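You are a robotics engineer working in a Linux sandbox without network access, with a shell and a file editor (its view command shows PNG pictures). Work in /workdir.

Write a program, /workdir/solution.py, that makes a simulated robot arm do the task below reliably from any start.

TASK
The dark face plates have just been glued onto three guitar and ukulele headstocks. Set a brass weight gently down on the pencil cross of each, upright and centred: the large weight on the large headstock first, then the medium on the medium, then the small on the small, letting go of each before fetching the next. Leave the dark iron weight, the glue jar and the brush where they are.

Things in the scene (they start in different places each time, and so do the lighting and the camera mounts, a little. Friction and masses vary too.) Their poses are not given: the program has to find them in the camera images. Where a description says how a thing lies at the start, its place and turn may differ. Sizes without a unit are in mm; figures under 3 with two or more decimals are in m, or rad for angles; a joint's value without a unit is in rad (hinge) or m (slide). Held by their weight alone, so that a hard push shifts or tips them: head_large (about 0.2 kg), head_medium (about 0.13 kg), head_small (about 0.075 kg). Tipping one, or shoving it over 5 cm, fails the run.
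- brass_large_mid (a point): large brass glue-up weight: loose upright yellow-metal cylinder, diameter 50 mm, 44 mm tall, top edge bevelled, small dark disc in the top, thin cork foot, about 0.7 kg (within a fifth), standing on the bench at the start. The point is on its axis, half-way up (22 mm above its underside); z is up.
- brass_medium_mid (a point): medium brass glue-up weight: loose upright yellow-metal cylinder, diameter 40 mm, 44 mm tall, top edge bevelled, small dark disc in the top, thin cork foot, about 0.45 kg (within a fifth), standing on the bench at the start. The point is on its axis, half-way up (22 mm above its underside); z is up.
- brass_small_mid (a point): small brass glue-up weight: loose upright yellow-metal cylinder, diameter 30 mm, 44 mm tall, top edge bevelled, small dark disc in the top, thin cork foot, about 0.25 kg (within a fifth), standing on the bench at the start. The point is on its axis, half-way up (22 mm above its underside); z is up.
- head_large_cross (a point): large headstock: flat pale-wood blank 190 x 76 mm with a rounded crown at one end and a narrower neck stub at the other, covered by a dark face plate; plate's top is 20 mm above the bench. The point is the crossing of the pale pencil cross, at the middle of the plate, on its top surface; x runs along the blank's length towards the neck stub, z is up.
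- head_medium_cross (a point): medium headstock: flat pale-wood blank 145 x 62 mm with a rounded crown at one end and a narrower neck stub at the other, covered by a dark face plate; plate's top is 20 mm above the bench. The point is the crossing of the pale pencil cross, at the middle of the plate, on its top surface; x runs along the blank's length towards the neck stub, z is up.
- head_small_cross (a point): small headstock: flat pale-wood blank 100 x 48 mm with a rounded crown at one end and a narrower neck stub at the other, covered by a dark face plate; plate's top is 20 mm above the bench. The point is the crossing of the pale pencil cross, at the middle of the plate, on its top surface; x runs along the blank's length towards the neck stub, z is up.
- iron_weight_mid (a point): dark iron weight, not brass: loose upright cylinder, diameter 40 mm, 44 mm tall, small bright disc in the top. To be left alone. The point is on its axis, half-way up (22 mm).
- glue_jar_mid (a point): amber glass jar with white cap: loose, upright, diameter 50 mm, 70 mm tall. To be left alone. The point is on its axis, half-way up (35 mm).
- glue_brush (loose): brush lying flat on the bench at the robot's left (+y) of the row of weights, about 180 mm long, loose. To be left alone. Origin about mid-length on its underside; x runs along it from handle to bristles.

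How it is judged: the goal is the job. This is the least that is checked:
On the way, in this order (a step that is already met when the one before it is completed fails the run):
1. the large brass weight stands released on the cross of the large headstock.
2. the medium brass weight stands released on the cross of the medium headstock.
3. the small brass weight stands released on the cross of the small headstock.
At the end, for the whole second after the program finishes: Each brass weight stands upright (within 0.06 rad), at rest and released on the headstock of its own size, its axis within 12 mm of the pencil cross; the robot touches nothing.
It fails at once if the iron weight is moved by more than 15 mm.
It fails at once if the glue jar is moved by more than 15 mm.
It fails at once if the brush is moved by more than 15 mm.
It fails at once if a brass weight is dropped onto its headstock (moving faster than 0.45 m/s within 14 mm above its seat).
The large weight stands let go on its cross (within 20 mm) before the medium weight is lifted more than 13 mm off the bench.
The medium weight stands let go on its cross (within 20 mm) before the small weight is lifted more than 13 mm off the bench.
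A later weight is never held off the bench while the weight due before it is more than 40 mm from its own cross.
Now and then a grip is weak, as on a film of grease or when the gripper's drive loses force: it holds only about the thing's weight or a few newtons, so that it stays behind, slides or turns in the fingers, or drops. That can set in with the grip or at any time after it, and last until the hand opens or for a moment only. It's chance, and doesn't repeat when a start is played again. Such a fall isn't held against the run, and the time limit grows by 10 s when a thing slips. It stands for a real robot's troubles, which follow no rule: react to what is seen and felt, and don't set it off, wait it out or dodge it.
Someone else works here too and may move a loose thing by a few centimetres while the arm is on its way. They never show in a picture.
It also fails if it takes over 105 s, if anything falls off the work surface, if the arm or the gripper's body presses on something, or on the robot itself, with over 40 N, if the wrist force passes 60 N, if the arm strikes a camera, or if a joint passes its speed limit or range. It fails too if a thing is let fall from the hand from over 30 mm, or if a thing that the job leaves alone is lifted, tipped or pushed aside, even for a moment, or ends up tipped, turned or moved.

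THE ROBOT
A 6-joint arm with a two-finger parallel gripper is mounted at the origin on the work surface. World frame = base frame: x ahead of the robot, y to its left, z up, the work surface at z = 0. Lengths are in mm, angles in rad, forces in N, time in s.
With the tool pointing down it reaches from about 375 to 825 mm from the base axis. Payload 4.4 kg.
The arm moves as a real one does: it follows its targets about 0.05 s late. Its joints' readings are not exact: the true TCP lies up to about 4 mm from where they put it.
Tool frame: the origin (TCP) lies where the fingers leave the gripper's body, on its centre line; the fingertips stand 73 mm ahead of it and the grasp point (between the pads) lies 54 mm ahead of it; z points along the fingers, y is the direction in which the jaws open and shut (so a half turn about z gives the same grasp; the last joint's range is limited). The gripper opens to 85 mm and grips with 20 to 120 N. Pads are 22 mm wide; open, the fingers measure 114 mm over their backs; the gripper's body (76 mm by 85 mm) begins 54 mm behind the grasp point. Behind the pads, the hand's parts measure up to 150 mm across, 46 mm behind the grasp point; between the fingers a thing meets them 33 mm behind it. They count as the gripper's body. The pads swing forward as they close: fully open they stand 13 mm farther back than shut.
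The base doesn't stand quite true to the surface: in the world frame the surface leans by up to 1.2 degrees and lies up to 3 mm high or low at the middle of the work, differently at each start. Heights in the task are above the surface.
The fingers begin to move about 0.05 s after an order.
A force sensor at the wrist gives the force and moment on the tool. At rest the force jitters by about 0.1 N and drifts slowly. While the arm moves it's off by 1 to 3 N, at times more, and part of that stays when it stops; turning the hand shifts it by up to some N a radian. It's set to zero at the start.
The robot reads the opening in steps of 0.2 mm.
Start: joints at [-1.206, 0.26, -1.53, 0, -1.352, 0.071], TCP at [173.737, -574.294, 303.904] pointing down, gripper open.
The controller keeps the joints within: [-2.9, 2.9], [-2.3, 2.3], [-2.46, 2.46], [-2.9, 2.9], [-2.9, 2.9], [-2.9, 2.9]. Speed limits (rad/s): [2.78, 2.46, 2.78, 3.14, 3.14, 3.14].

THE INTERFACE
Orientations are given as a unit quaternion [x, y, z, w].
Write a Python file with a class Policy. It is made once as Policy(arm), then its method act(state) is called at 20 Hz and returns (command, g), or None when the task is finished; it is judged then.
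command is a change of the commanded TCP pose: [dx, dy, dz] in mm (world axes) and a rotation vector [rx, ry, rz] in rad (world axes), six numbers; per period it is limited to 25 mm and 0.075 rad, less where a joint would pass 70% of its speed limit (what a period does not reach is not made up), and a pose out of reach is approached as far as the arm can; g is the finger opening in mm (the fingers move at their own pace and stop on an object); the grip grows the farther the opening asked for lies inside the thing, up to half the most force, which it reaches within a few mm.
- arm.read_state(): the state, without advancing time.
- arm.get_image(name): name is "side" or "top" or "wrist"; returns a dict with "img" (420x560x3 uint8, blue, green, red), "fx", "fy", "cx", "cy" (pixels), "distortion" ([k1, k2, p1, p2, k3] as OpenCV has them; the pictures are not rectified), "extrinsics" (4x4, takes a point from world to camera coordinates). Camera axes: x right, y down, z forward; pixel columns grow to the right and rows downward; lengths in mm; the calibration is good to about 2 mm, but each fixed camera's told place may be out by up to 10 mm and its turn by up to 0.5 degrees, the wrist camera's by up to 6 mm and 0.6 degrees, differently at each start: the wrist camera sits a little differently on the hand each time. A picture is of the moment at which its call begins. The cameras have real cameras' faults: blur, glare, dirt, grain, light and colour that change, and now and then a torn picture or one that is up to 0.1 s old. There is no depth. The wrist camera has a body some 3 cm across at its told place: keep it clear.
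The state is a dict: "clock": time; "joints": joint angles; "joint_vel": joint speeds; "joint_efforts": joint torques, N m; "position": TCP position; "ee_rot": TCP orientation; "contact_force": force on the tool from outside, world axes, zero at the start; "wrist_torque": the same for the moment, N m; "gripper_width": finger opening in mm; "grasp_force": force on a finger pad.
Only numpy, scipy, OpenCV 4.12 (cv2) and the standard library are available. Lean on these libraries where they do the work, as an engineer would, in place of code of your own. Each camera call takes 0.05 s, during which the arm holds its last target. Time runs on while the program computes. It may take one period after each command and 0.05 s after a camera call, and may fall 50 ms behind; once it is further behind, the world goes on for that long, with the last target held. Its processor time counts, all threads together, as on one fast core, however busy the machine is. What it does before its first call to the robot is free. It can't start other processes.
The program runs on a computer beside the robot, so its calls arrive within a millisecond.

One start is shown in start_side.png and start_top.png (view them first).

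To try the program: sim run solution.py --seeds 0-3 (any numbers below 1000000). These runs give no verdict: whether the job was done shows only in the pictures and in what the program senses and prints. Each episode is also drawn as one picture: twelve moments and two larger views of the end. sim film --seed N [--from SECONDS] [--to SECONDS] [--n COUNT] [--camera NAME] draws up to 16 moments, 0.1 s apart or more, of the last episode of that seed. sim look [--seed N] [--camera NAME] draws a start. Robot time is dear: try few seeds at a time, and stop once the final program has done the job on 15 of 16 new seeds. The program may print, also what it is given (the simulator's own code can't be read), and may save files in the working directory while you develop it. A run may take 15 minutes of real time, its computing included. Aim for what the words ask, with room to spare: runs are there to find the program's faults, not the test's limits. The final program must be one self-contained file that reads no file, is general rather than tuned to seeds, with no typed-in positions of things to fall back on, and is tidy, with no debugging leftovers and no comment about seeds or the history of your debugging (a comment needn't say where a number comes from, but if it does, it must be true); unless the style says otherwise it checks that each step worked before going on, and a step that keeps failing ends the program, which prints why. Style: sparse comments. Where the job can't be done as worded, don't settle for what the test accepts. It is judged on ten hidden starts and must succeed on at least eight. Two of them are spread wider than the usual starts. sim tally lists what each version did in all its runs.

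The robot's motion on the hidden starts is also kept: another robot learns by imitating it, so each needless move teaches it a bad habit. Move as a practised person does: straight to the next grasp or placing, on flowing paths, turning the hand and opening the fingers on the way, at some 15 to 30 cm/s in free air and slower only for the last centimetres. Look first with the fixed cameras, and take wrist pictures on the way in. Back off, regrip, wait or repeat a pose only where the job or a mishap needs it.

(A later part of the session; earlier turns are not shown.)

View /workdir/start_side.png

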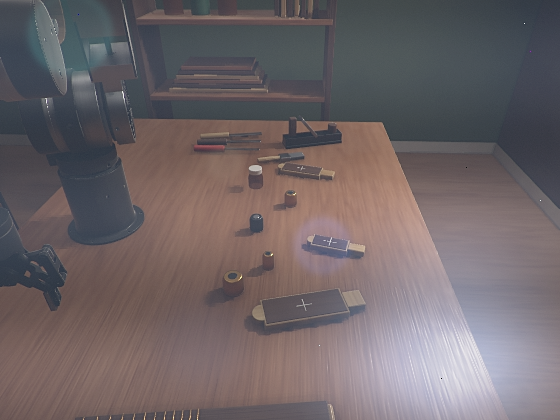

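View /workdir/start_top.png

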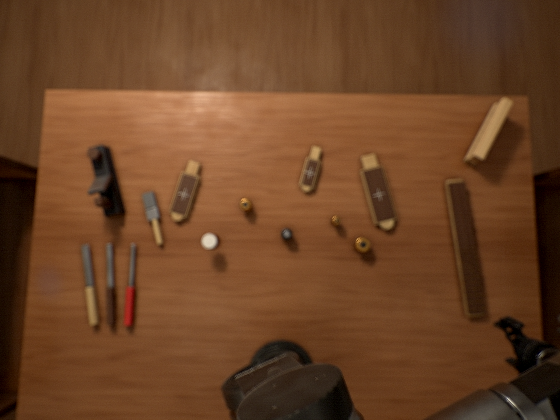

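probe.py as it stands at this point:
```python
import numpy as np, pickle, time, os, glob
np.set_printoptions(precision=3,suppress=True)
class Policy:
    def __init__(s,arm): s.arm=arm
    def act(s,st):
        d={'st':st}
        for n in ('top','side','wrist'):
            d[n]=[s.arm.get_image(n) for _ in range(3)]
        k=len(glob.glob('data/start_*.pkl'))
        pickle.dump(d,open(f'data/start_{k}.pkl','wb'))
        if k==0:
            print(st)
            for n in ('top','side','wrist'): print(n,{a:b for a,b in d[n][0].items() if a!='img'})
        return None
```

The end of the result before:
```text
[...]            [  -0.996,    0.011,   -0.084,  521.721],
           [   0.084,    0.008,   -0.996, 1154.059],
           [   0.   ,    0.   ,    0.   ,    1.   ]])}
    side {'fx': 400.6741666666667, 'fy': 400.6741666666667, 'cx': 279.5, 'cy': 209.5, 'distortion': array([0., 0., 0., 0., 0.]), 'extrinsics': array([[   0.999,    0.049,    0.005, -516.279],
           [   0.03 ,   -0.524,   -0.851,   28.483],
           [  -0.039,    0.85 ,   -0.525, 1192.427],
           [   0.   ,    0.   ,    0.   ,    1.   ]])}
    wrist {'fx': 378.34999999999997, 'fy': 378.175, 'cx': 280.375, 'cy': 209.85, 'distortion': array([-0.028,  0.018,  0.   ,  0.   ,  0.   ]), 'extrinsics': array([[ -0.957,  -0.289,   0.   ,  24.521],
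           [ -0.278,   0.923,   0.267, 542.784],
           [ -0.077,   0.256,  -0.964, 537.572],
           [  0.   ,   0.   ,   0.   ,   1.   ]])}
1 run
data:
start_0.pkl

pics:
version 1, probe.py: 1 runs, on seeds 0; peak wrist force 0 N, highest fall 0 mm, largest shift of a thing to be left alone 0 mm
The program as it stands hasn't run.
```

```bash
cd /workdir; sim run probe.py --seeds 1-11 | grep -c ran; ls data pics; cat > show.py <<'E'
import pickle,cv2,numpy as np,sys
for cam in ('top','side'):
    ims=[pickle.load(open(f'data/start_{k}.pkl','rb'))[cam][0]['img'] for k in range(12)]
    cv2.imwrite(f'pics/all_{cam}.png',np.vstack([np.hstack(ims[i:i+3]) for i in range(0,12,3)]))
d=pickle.load(open('data/start_0.pkl','rb'))
cv2.imwrite('pics/w.png',d['wrist'][0]['img'])
from scipy.spatial.transform import Rotation as R
np.set_printoptions(precision=3,suppress=True)
for k in range(12):
    d=pickle.load(open(f'data/start_{k}.pkl','rb'))
    T=np.eye(4);T[:3,:3]=R.from_quat(d['st']['ee_rot']).as_matrix();T[:3,3]=d['st']['position']
    X=np.linalg.inv(T)@np.linalg.inv(d['wrist'][0]['extrinsics'])
    if k<2: print(X)
    print([np.linalg.inv(d[c][0]['extrinsics'])[:3,3] for c in ('top','side')],X[:3,3],[ (d[c][0]['fx'],d[c][0]['distortion'][:2]) for c in ('top','side','wrist')],d['st']['position'])
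E
python3 show.py
```

```text
11
data:
start_0.pkl
start_1.pkl
start_10.pkl
start_11.pkl
start_2.pkl
start_3.pkl
start_4.pkl
start_5.pkl
start_6.pkl
start_7.pkl
start_8.pkl
start_9.pkl

pics:
[[ -0.001  -0.964  -0.266  66.825]
 [  1.     -0.001   0.    -24.154]
 [ -0.     -0.266   0.964 -69.801]
 [  0.      0.      0.      1.   ]]
[array([ 422.502,  -17.603, 1193.831]), array([ 560.865, -974.139,  652.473])] [ 66.825 -24.154 -69.801] [(361.2816666666667, array([-0.,  0.])), (400.6741666666667, array([0., 0.])), (378.34999999999997, array([-0.028,  0.018]))] [ 173.67  -574.067  303.34 ]
[[ -0.001  -0.964  -0.266  66.827]
 [  1.     -0.001   0.    -24.144]
 [ -0.     -0.266   0.964 -69.823]
 [  0.      0.      0.      1.   ]]
[array([ 402.981,   -0.743, 1214.782]), array([ 527.008, -942.922,  655.932])] [ 66.827 -24.144 -69.823] [(361.2816666666667, array([-0.,  0.])), (400.6741666666667, array([0., 0.])), (378.34999999999997, array([-0.028,  0.018]))] [ 173.685 -574.06   303.317]
[array([ 415.771,   -1.633, 1215.012]), array([ 583.929, -978.973,  695.83 ])] [ 66.829 -24.143 -69.821] [(361.2816666666667, array([-0.,  0.])), (400.6741666666667, array([0., 0.])), (378.34999999999997, array([-0.028,  0.018]))] [ 173.674 -574.062  303.321]
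[array([ 419.681,    9.096, 1210.69 ]), array([ 571.51 , -952.162,  675.532])] [ 66.83  -24.151 -69.823] [(361.2816666666667, array([-0.,  0.])), (400.6741666666667, array([0., 0.])), (378.34999999999997, array([-0.028,  0.018]))] [ 173.664 -574.062  303.322]
[array([ 410.286,    5.904, 1218.161]), array([ 555.273, -956.095,  684.337])] [ 66.828 -24.138 -69.821] [(361.2816666666667, array([-0.,  0.])), (400.6741666666667, array([0., 0.])), (378.34999999999997, array([-0.028,  0.018]))] [ 173.688 -574.053  303.326]
[array([ 412.108,   -2.303, 1198.903]), array([ 541.394, -968.193,  665.739])] [ 66.826 -24.148 -69.812] [(361.2816666666667, array([-0.,  0.])), (400.6741666666667, array([0., 0.])), (378.34999999999997, array([-0.028,  0.018]))] [ 173.675 -574.061  303.334]
[array([ 454.265,  -10.89 , 1208.192]), array([ 568.8  , -964.854,  675.335])] [ 66.834 -24.161 -69.812] [(361.2816666666667, array([-0.,  0.])), (400.6741666666667, array([0., 0.])), (378.34999999999997, array([-0.028,  0.018]))] [ 173.656 -574.059  303.333]
[array([ 384.236,  -23.169, 1194.243]), array([ 534.884, -979.838,  669.342])] [ 66.831 -24.16  -69.825] [(361.2816666666667, array([-0.,  0.])), (400.6741666666667, array([0., 0.])), (378.34999999999997, array([-0.028,  0.018]))] [ 173.666 -574.061  303.322]
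[array([ 441.99 ,   15.031, 1208.626]), array([ 579.026, -966.206,  702.959])] [ 66.833 -24.149 -69.833] [(361.2816666666667, array([-0.,  0.])), (400.6741666666667, array([0., 0.])), (378.34999999999997, array([-0.028,  0.018]))] [ 173.671 -574.054  303.312]
[array([ 397.018,    6.24 , 1217.847]), array([ 563.309, -964.627,  711.686])] [ 66.833 -24.148 -69.832] [(361.2816666666667, array([-0.,  0.])), (400.6741666666667, array([0., 0.])), (378.34999999999997, array([-0.028,  0.018]))] [ 173.672 -574.056  303.313]
[array([ 455.434,  -14.904, 1222.531]), array([ 586.897, -949.827,  695.632])] [ 66.828 -24.145 -69.831] [(361.2816666666667, array([-0.,  0.])), (400.6741666666667, array([0., 0.])), (378.34999999999997, array([-0.028,  0.018]))] [ 173.673 -574.06   303.313]
[array([ 430.964,   16.687, 1216.183]), array([ 582.216, -944.112,  687.108])] [ 66.826 -24.132 -69.799] [(361.2816666666667, array([-0.,  0.])), (400.6741666666667, array([0., 0.])), (378.34999999999997, array([-0.028,  0.018]))] [ 173.686 -574.06   303.342]
```

View /workdir/pics/all_top.png

View /workdir/pics/all_side.png

View /workdir/pics/w.png

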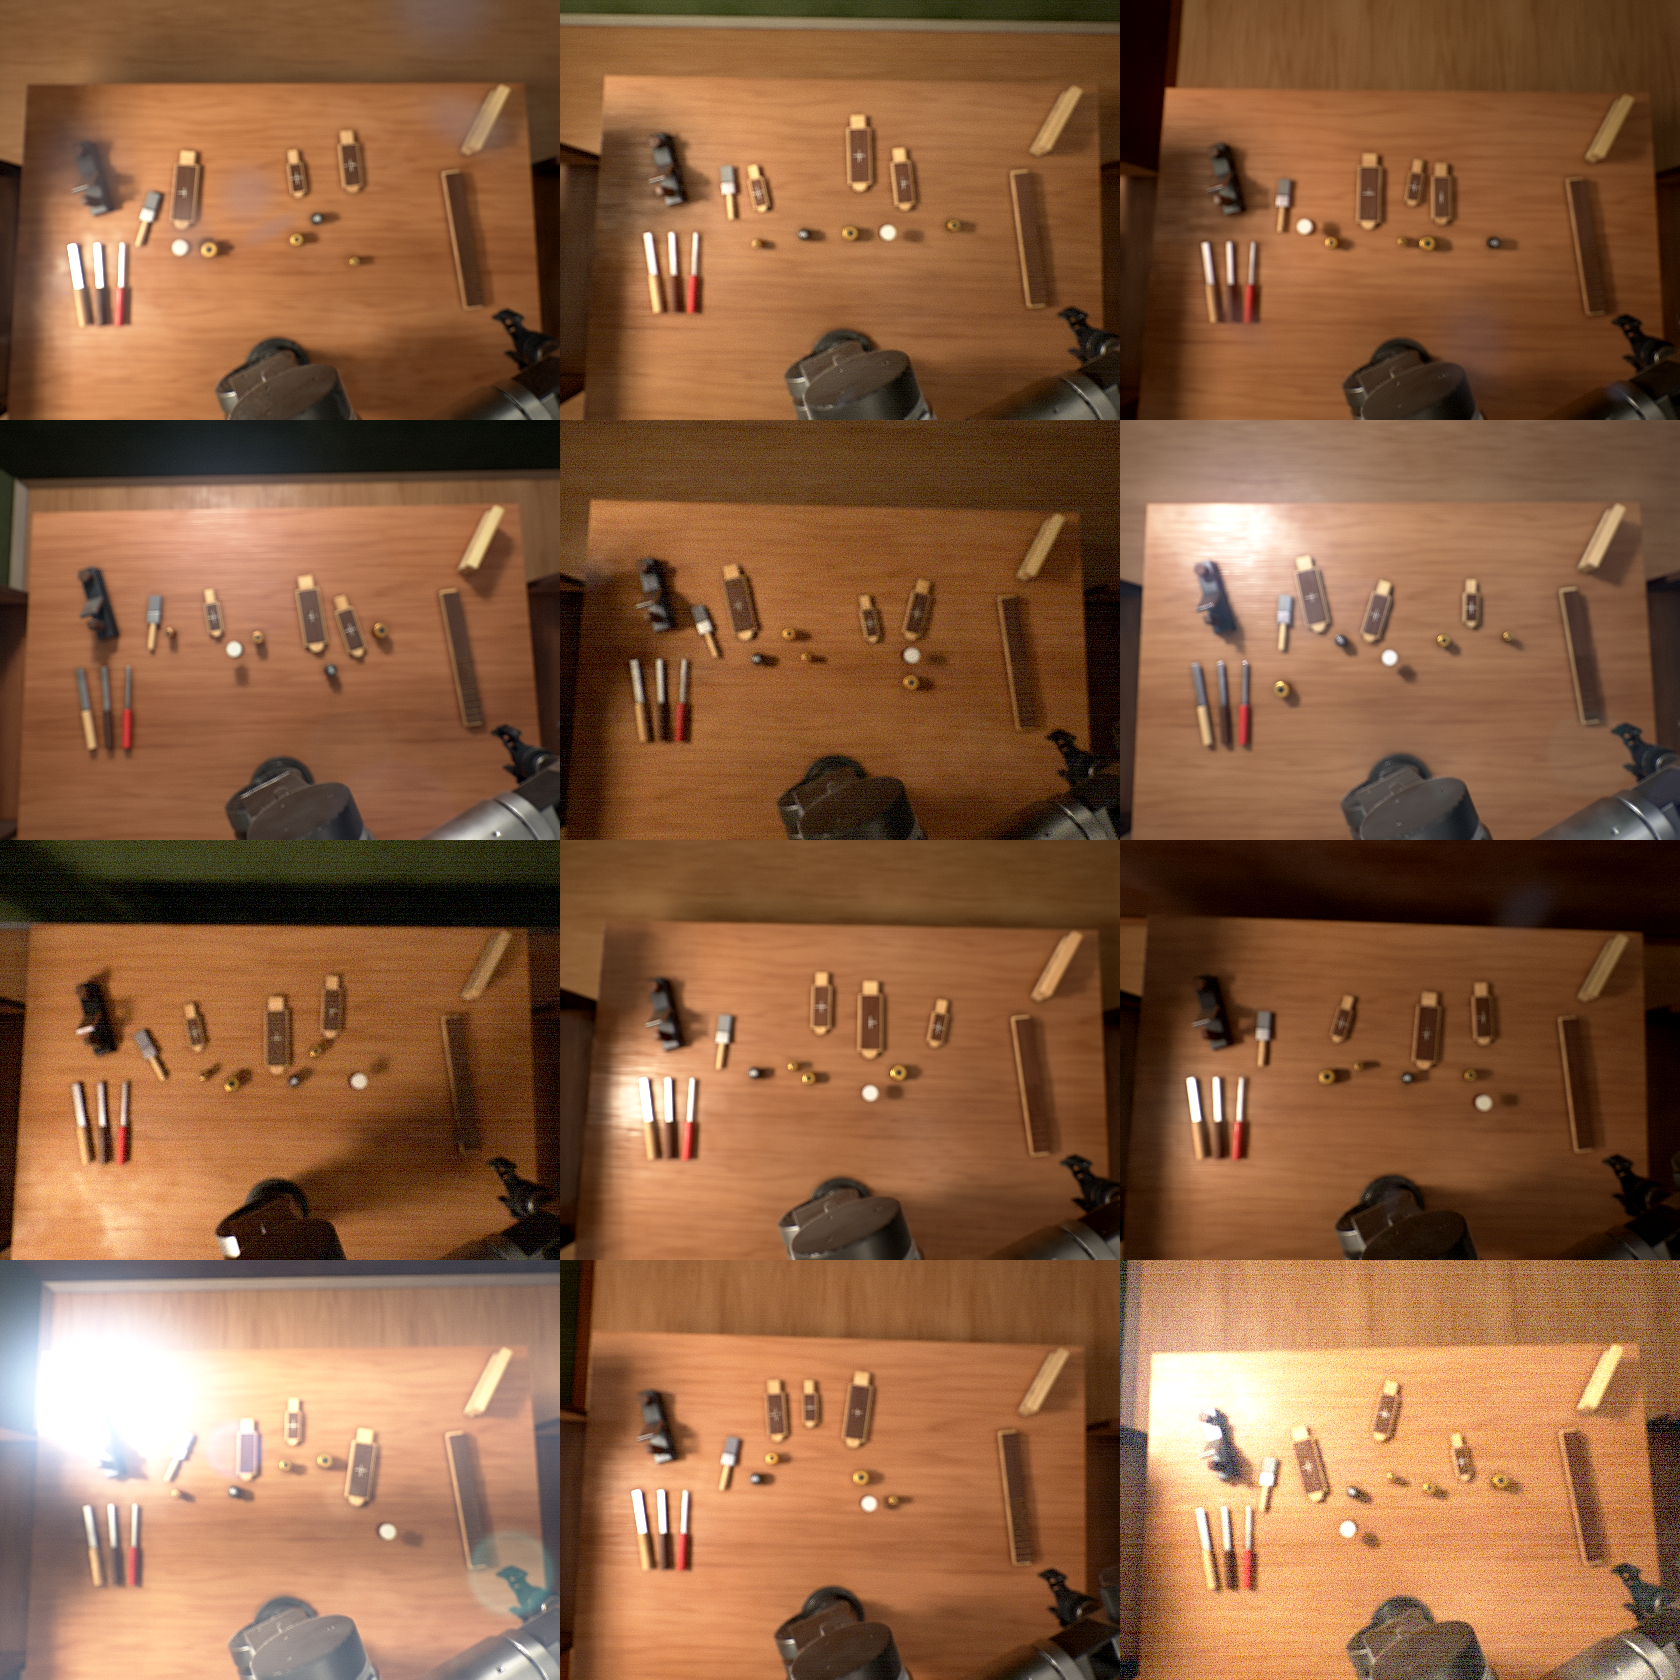

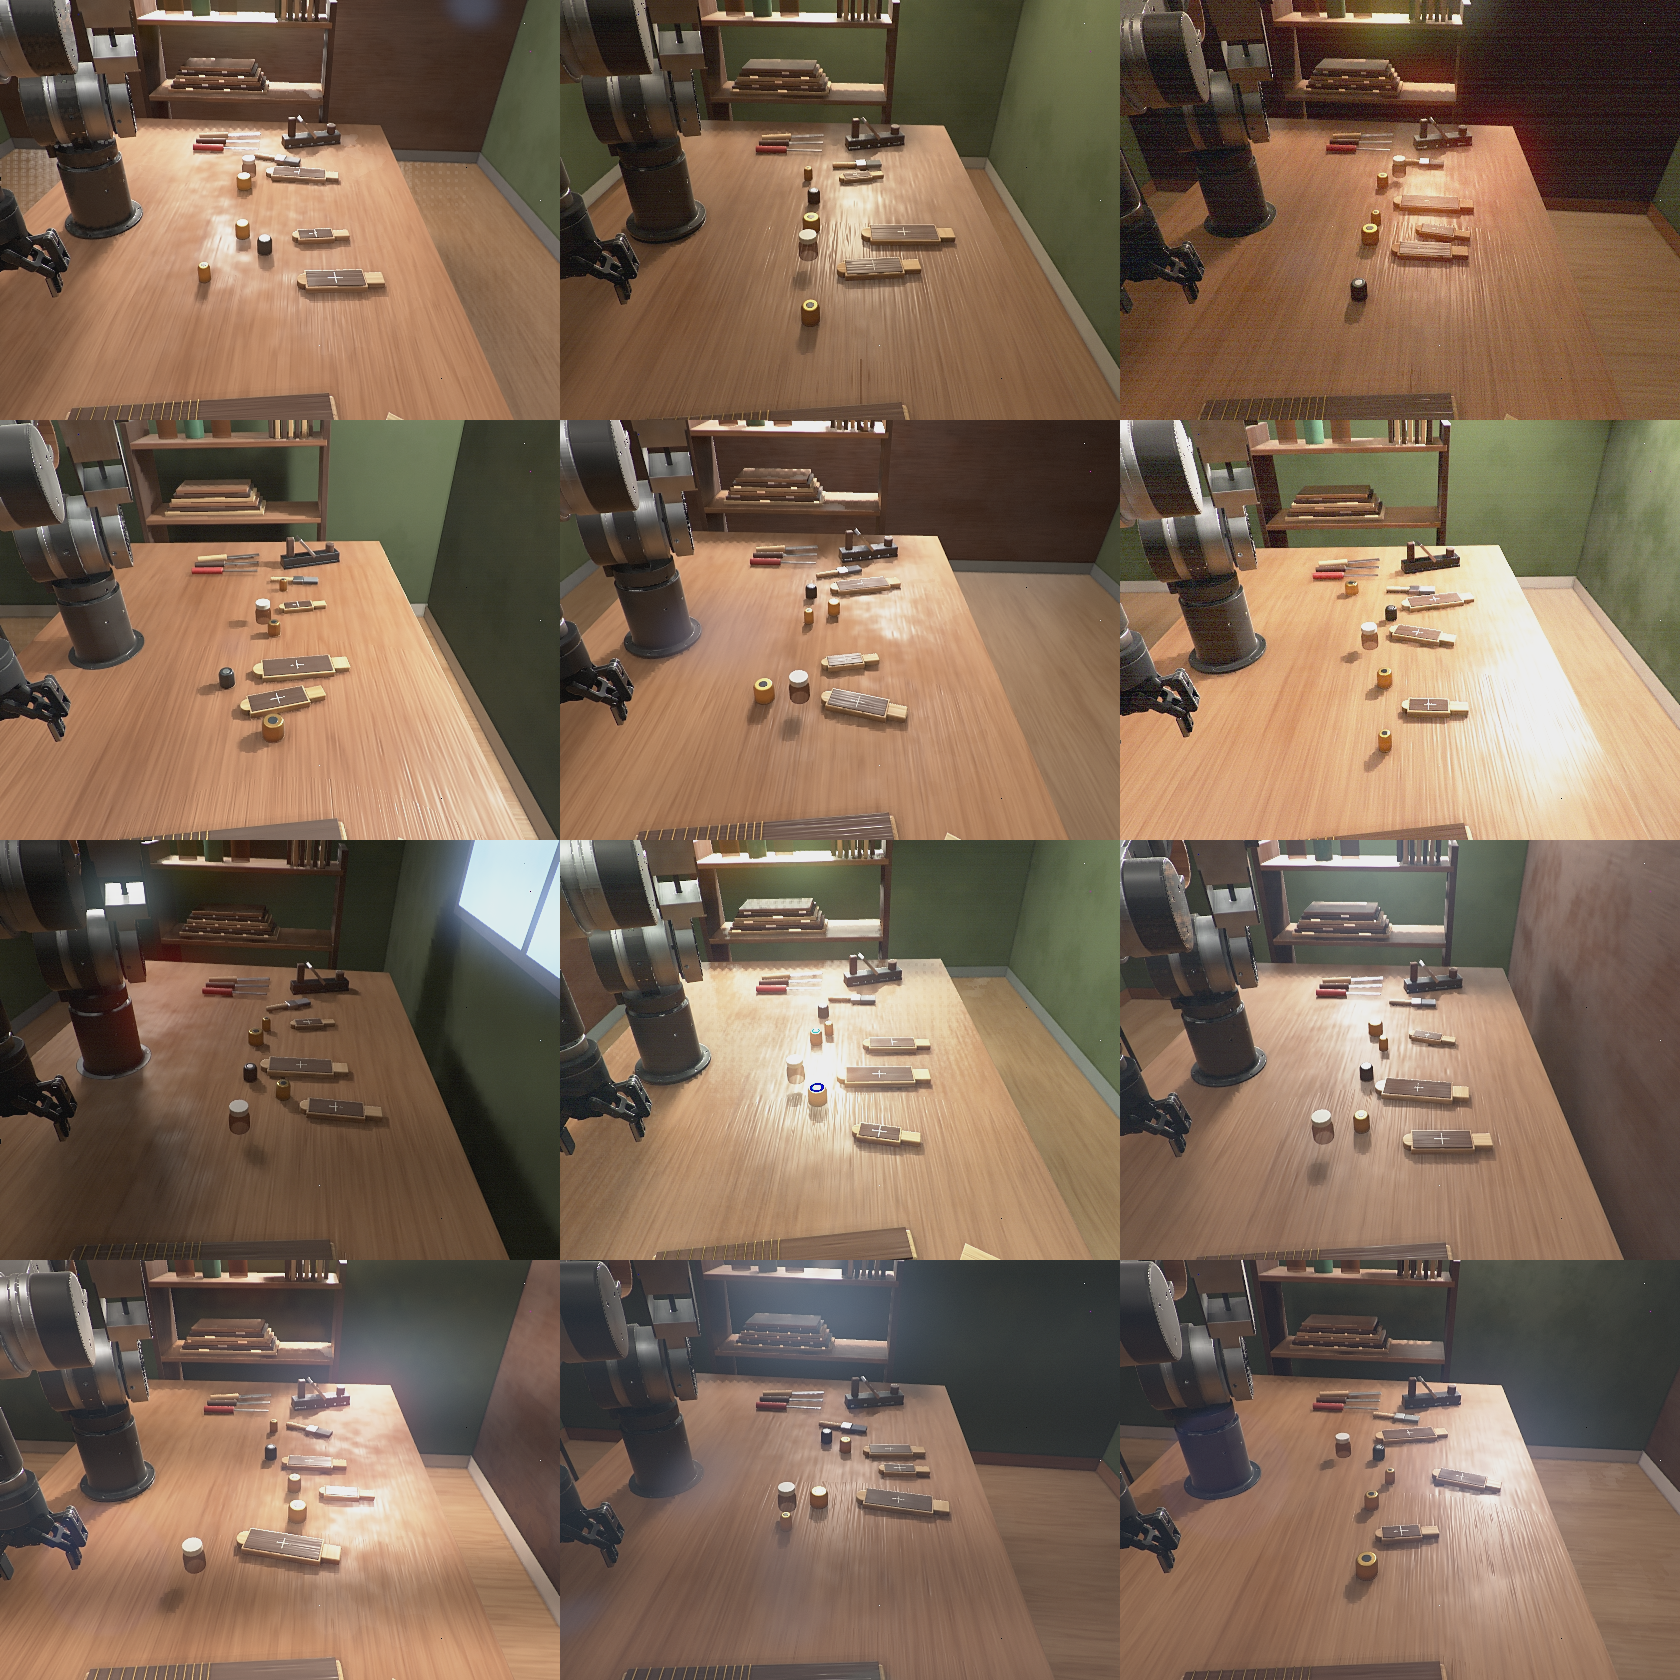

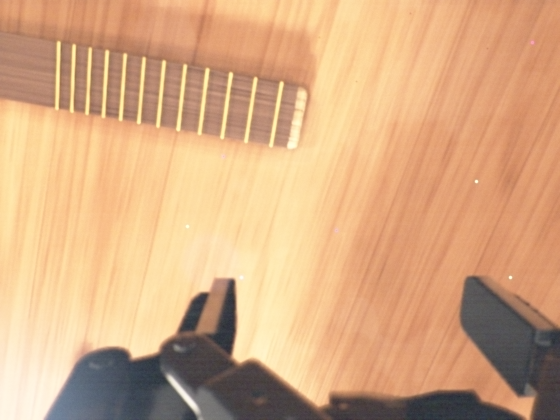

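```bash
cd /workdir; cat > show2.py <<'E'
import pickle,cv2,numpy as np,sys
def ortho(f,z,x0=300,x1=850,y0=-480,y1=520,res=1.25):
    xs=np.arange(x1,x0,-res);ys=np.arange(y1,y0,-res)
    X,Y=np.meshgrid(xs,ys,indexing='ij')
    P=np.stack([X,Y,X*0+z,X*0+1],-1)@f['extrinsics'].T
    return cv2.remap(f['img'],(P[...,0]/P[...,2]*f['fx']+f['cx']).astype('f4'),(P[...,1]/P[...,2]*f['fy']+f['cy']).astype('f4'),cv2.INTER_CUBIC)
rows=[]
for k in map(int,sys.argv[1:]):
    d=pickle.load(open(f'data/start_{k}.pkl','rb'))
    rows.append(np.hstack([ortho(d['top'][0],30),ortho(d['side'][0],20)]))
cv2.imwrite('pics/o.png',np.vstack(rows))
E
python3 show2.py 3 6 9 11
cat > probe2.py <<'E'
import numpy as np, pickle, time, os, glob
from scipy.spatial.transform import Rotation as R
class Policy:
    def __init__(s,arm): s.arm=arm; s.g=s.run(); s.log=[]
    def act(s,st):
        s.st=st
        return next(s.g,None)
    def run(s):
        p=s.st['position'].copy(); r=R.from_quat(s.st['ee_rot'])
        goal=R.from_quat([1,0,0,0]); i=0
        for tgt,g in (([520,-330,230],85),([540,300,200],85),([500,0,170],40)):
            while True:
                d=np.array(tgt)-p; n=np.linalg.norm(d)
                if n<.1: break
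                d*=min(1,12/n); rv=(goal*r.inv()).as_rotvec(); rv*=min(1,12/n)
                p+=d; r=R.from_rotvec(rv)*r
                i+=1
                rec=dict(st=s.st,cmd=p.copy())
                if i%4==0:
                    rec['st0']=s.arm.read_state(); t=time.process_time(); rec['f']=s.arm.get_image('wrist'); rec['st1']=s.arm.read_state(); rec['dt']=time.process_time()-t
                s.log.append(rec)
                yield np.r_[d,rv],g
        k=len(glob.glob('data/sweep_*.pkl'))
        pickle.dump(s.log,open(f'data/sweep_{k}.pkl','wb'))
E
sim run probe2.py --seeds 9-9;sim run probe2.py --seeds 6-6
python3 - <<'E'
import pickle,numpy as np,cv2
np.set_printoptions(precision=2,suppress=True,linewidth=200)
for k in (0,1):
    L=pickle.load(open(f'/workdir/data/sweep_{k}.pkl','rb'))
    ims=[r['f']['img'] for r in L if 'f' in r][7::2][:12]
    while len(ims)<12: ims.append(ims[0]*0)
    cv2.imwrite(f'/workdir/pics/sw{k}.png',np.vstack([np.hstack(ims[i:i+3]) for i in range(0,12,3)]))
for r in L[:24]+L[60:75]: print(round(r['st']['clock'],3),r['cmd'],r['st']['position'],r['st']['contact_force'],r['st']['joints'], (r['st0']['clock'],r['st1']['clock'],r['dt']) if 'f' in r else '')
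E
```

View /workdir/pics/o.png

View /workdir/pics/sw0.png

View /workdir/pics/sw1.png

```text
seed 9: ran (8.45 s)
  peaks (forces smoothed over 0.04 s; joint_speed as a share of its limit): {'wrist_N': 3.32, 'joint_speed': 0.17}; upsets: ['brass_large was moved 22 mm at 1.7 s']
seed 9 drawn, picture: /workdir/pics/film_13_9.png
1 run
seed 6: ran (8.45 s)
  peaks (forces smoothed over 0.04 s; joint_speed as a share of its limit): {'wrist_N': 3.32, 'joint_speed': 0.17}
seed 6 drawn, picture: /workdir/pics/film_14_6.png
1 run
0.0 [ 183.32 -567.25  301.29] [ 173.66 -574.06  303.33] [0. 0. 0.] [-1.21  0.26 -1.53  0.   -1.35  0.07] 
0.05 [ 192.99 -560.44  299.24] [ 174.24 -573.81  303.27] [-2.76 -1.44  1.66] [-1.2   0.26 -1.53  0.   -1.35  0.07] 
0.1 [ 202.65 -553.63  297.19] [ 179.46 -570.87  302.14] [-1.98 -1.05  1.18] [-1.19  0.26 -1.54  0.   -1.35  0.05] 
0.15 [ 212.32 -546.81  295.15] [ 188.96 -565.18  299.6 ] [-1.05 -1.29  0.73] [-1.18  0.25 -1.55  0.   -1.34  0.04] (0.15, 0.2, 0.00525530099999999)
0.25 [ 221.98 -540.    293.1 ] [ 204.64 -551.83  295.28] [-1.26  0.6   0.07] [-1.14  0.24 -1.57  0.   -1.34  0.02] 
0.3 [ 231.65 -533.19  291.05] [ 211.42 -547.13  294.45] [-1.59 -1.52  0.78] [-1.13  0.23 -1.58  0.   -1.33  0.01] 
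0.35 [ 241.31 -526.38  289.01] [ 220.38 -541.3   293.43] [ 0.62 -0.27  0.81] [-1.11  0.23 -1.59  0.   -1.33 -0.01] 
0.4 [ 250.98 -519.57  286.96] [ 230.37 -534.46  292.04] [-0.04 -0.46  0.2 ] [-1.09  0.22 -1.6   0.   -1.32 -0.03] (0.4, 0.45, 0.005096084000000001)
0.5 [ 260.65 -512.76  284.91] [ 244.7  -523.42  289.65] [-0.84  0.2   0.46] [-1.06  0.21 -1.61  0.   -1.32 -0.04] 
0.55 [ 270.31 -505.95  282.87] [ 250.91 -519.81  288.67] [-0.77 -0.02 -0.06] [-1.05  0.21 -1.62  0.   -1.31 -0.06] 
0.6 [ 279.98 -499.14  280.82] [ 259.46 -514.5   286.89] [ 0.05 -0.03  0.59] [-1.03  0.21 -1.62  0.   -1.31 -0.07] 
0.65 [ 289.64 -492.33  278.77] [ 269.21 -507.73  284.57] [-0.13 -0.09 -0.65] [-1.01  0.21 -1.63  0.   -1.3  -0.09] (0.65, 0.7, 0.005057403000000016)
0.75 [ 299.31 -485.52  276.73] [ 283.29 -496.46  280.64] [-1.77 -0.19  1.64] [-0.98  0.2  -1.64  0.   -1.3  -0.1 ] 
0.8 [ 308.97 -478.7   274.68] [ 289.4  -492.6   279.37] [-2.45 -1.15  0.96] [-0.96  0.2  -1.65  0.   -1.29 -0.12] 
0.85 [ 318.64 -471.89  272.63] [ 297.97 -487.12  277.78] [-0.74 -0.39  0.64] [-0.95  0.2  -1.65  0.   -1.29 -0.13] 
0.9 [ 328.3  -465.08  270.59] [ 307.74 -480.34  275.84] [ 0.37 -0.16 -0.12] [-0.93  0.2  -1.65  0.   -1.28 -0.15] (0.9, 0.95, 0.004478551999999969)
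1.0 [ 337.97 -458.27  268.54] [ 321.98 -469.42  272.87] [-1.01  0.63  0.1 ] [-0.89  0.2  -1.66  0.   -1.28 -0.16] 
1.05 [ 347.64 -451.46  266.5 ] [ 328.14 -465.58  272.11] [-1.02 -0.77 -0.18] [-0.88  0.2  -1.66  0.   -1.28 -0.18] 
1.1 [ 357.3  -444.65  264.45] [ 336.74 -460.07  271.42] [-0.84 -0.72 -0.51] [-0.86  0.2  -1.66  0.   -1.27 -0.19] 
1.15 [ 366.97 -437.84  262.4 ] [ 346.62 -453.39  270.78] [2.04 0.02 0.94] [-0.84  0.2  -1.66  0.   -1.27 -0.21] (1.15, 1.2, 0.005306101999999979)
1.25 [ 376.63 -431.03  260.36] [ 361.14 -442.83  269.17] [ 0.45 -0.84  0.58] [-0.81  0.2  -1.67  0.   -1.26 -0.22] 
1.3 [ 386.3  -424.22  258.31] [ 367.18 -438.77  267.78] [-0.33 -0.77  0.23] [-0.8   0.21 -1.67  0.   -1.26 -0.24] 
1.35 [ 395.96 -417.41  256.26] [ 375.35 -432.77  265.51] [ 0.4  -0.51  0.25] [-0.78  0.21 -1.67  0.   -1.26 -0.25] 
1.4 [ 405.63 -410.59  254.22] [ 384.52 -425.4   262.52] [-0.78 -0.31  0.07] [-0.76  0.22 -1.67  0.   -1.25 -0.27] (1.4, 1.45, 0.0063529260000000365)
3.75 [529.51 -30.49 215.74] [529.27 -50.33 217.66] [-0.92 -1.22 -0.26] [-0.01  0.16 -1.83  0.   -1.16 -0.02] 
3.8 [529.89 -18.51 215.17] [529.62 -42.95 217.36] [-0.69 -0.97  0.41] [-0.    0.16 -1.83  0.   -1.16  0.  ] 
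3.85 [530.27  -6.53 214.6 ] [530.13 -32.61 216.87] [-1.   -0.31 -0.32] [ 0.02  0.16 -1.83  0.   -1.15  0.02] 
3.9 [530.65   5.45 214.03] [530.56 -20.5  216.39] [-0.67  0.16 -0.23] [ 0.04  0.16 -1.83  0.   -1.15  0.05] (3.9, 3.95, 0.004655043000000025)
4.0 [531.03  17.43 213.46] [530.97  -2.35 216.05] [-0.78 -0.44  0.16] [ 0.08  0.16 -1.83  0.   -1.15  0.07] 
4.05 [531.41  29.41 212.89] [531.17   5.02 216.05] [-0.96 -1.56  0.09] [ 0.09  0.16 -1.83  0.   -1.15  0.09] 
4.1 [531.79  41.39 212.31] [531.28  15.33 216.05] [-0.81 -1.55  0.29] [ 0.11  0.16 -1.83  0.   -1.15  0.11] 
4.15 [532.17  53.37 211.74] [530.98  27.33 215.75] [ 0.44  0.12 -0.6 ] [ 0.13  0.16 -1.83  0.   -1.15  0.14] (4.15, 4.2, 0.004455618999999966)
4.25 [532.55  65.35 211.17] [529.53  45.14 213.84] [-0.09 -0.32  0.13] [ 0.17  0.16 -1.83  0.   -1.15  0.16] 
4.3 [532.93  77.33 210.6 ] [529.02  52.33 212.56] [-1.12 -0.49  0.6 ] [ 0.18  0.16 -1.83  0.   -1.15  0.18] 
4.35 [533.31  89.31 210.03] [528.94  62.49 211.49] [-0.52  0.36  0.22] [ 0.2   0.17 -1.83  0.   -1.15  0.2 ] 
4.4 [533.69 101.29 209.46] [529.22  74.45 210.69] [-0.09  1.   -0.33] [ 0.22  0.17 -1.82  0.   -1.15  0.23] (4.4, 4.45, 0.004353336999999957)
4.5 [534.07 113.27 208.89] [530.38  92.65 209.44] [-0.73 -1.26 -0.17] [ 0.25  0.18 -1.81  0.   -1.15  0.25] 
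4.55 [534.45 125.26 208.32] [531.02 100.04 209.01] [-1.52 -1.49 -0.07] [ 0.27  0.19 -1.81  0.   -1.15  0.27] 
4.6 [534.83 137.24 207.75] [531.59 110.36 208.74] [-0.84 -1.5   0.33] [ 0.28  0.2  -1.8   0.   -1.15  0.29]
```

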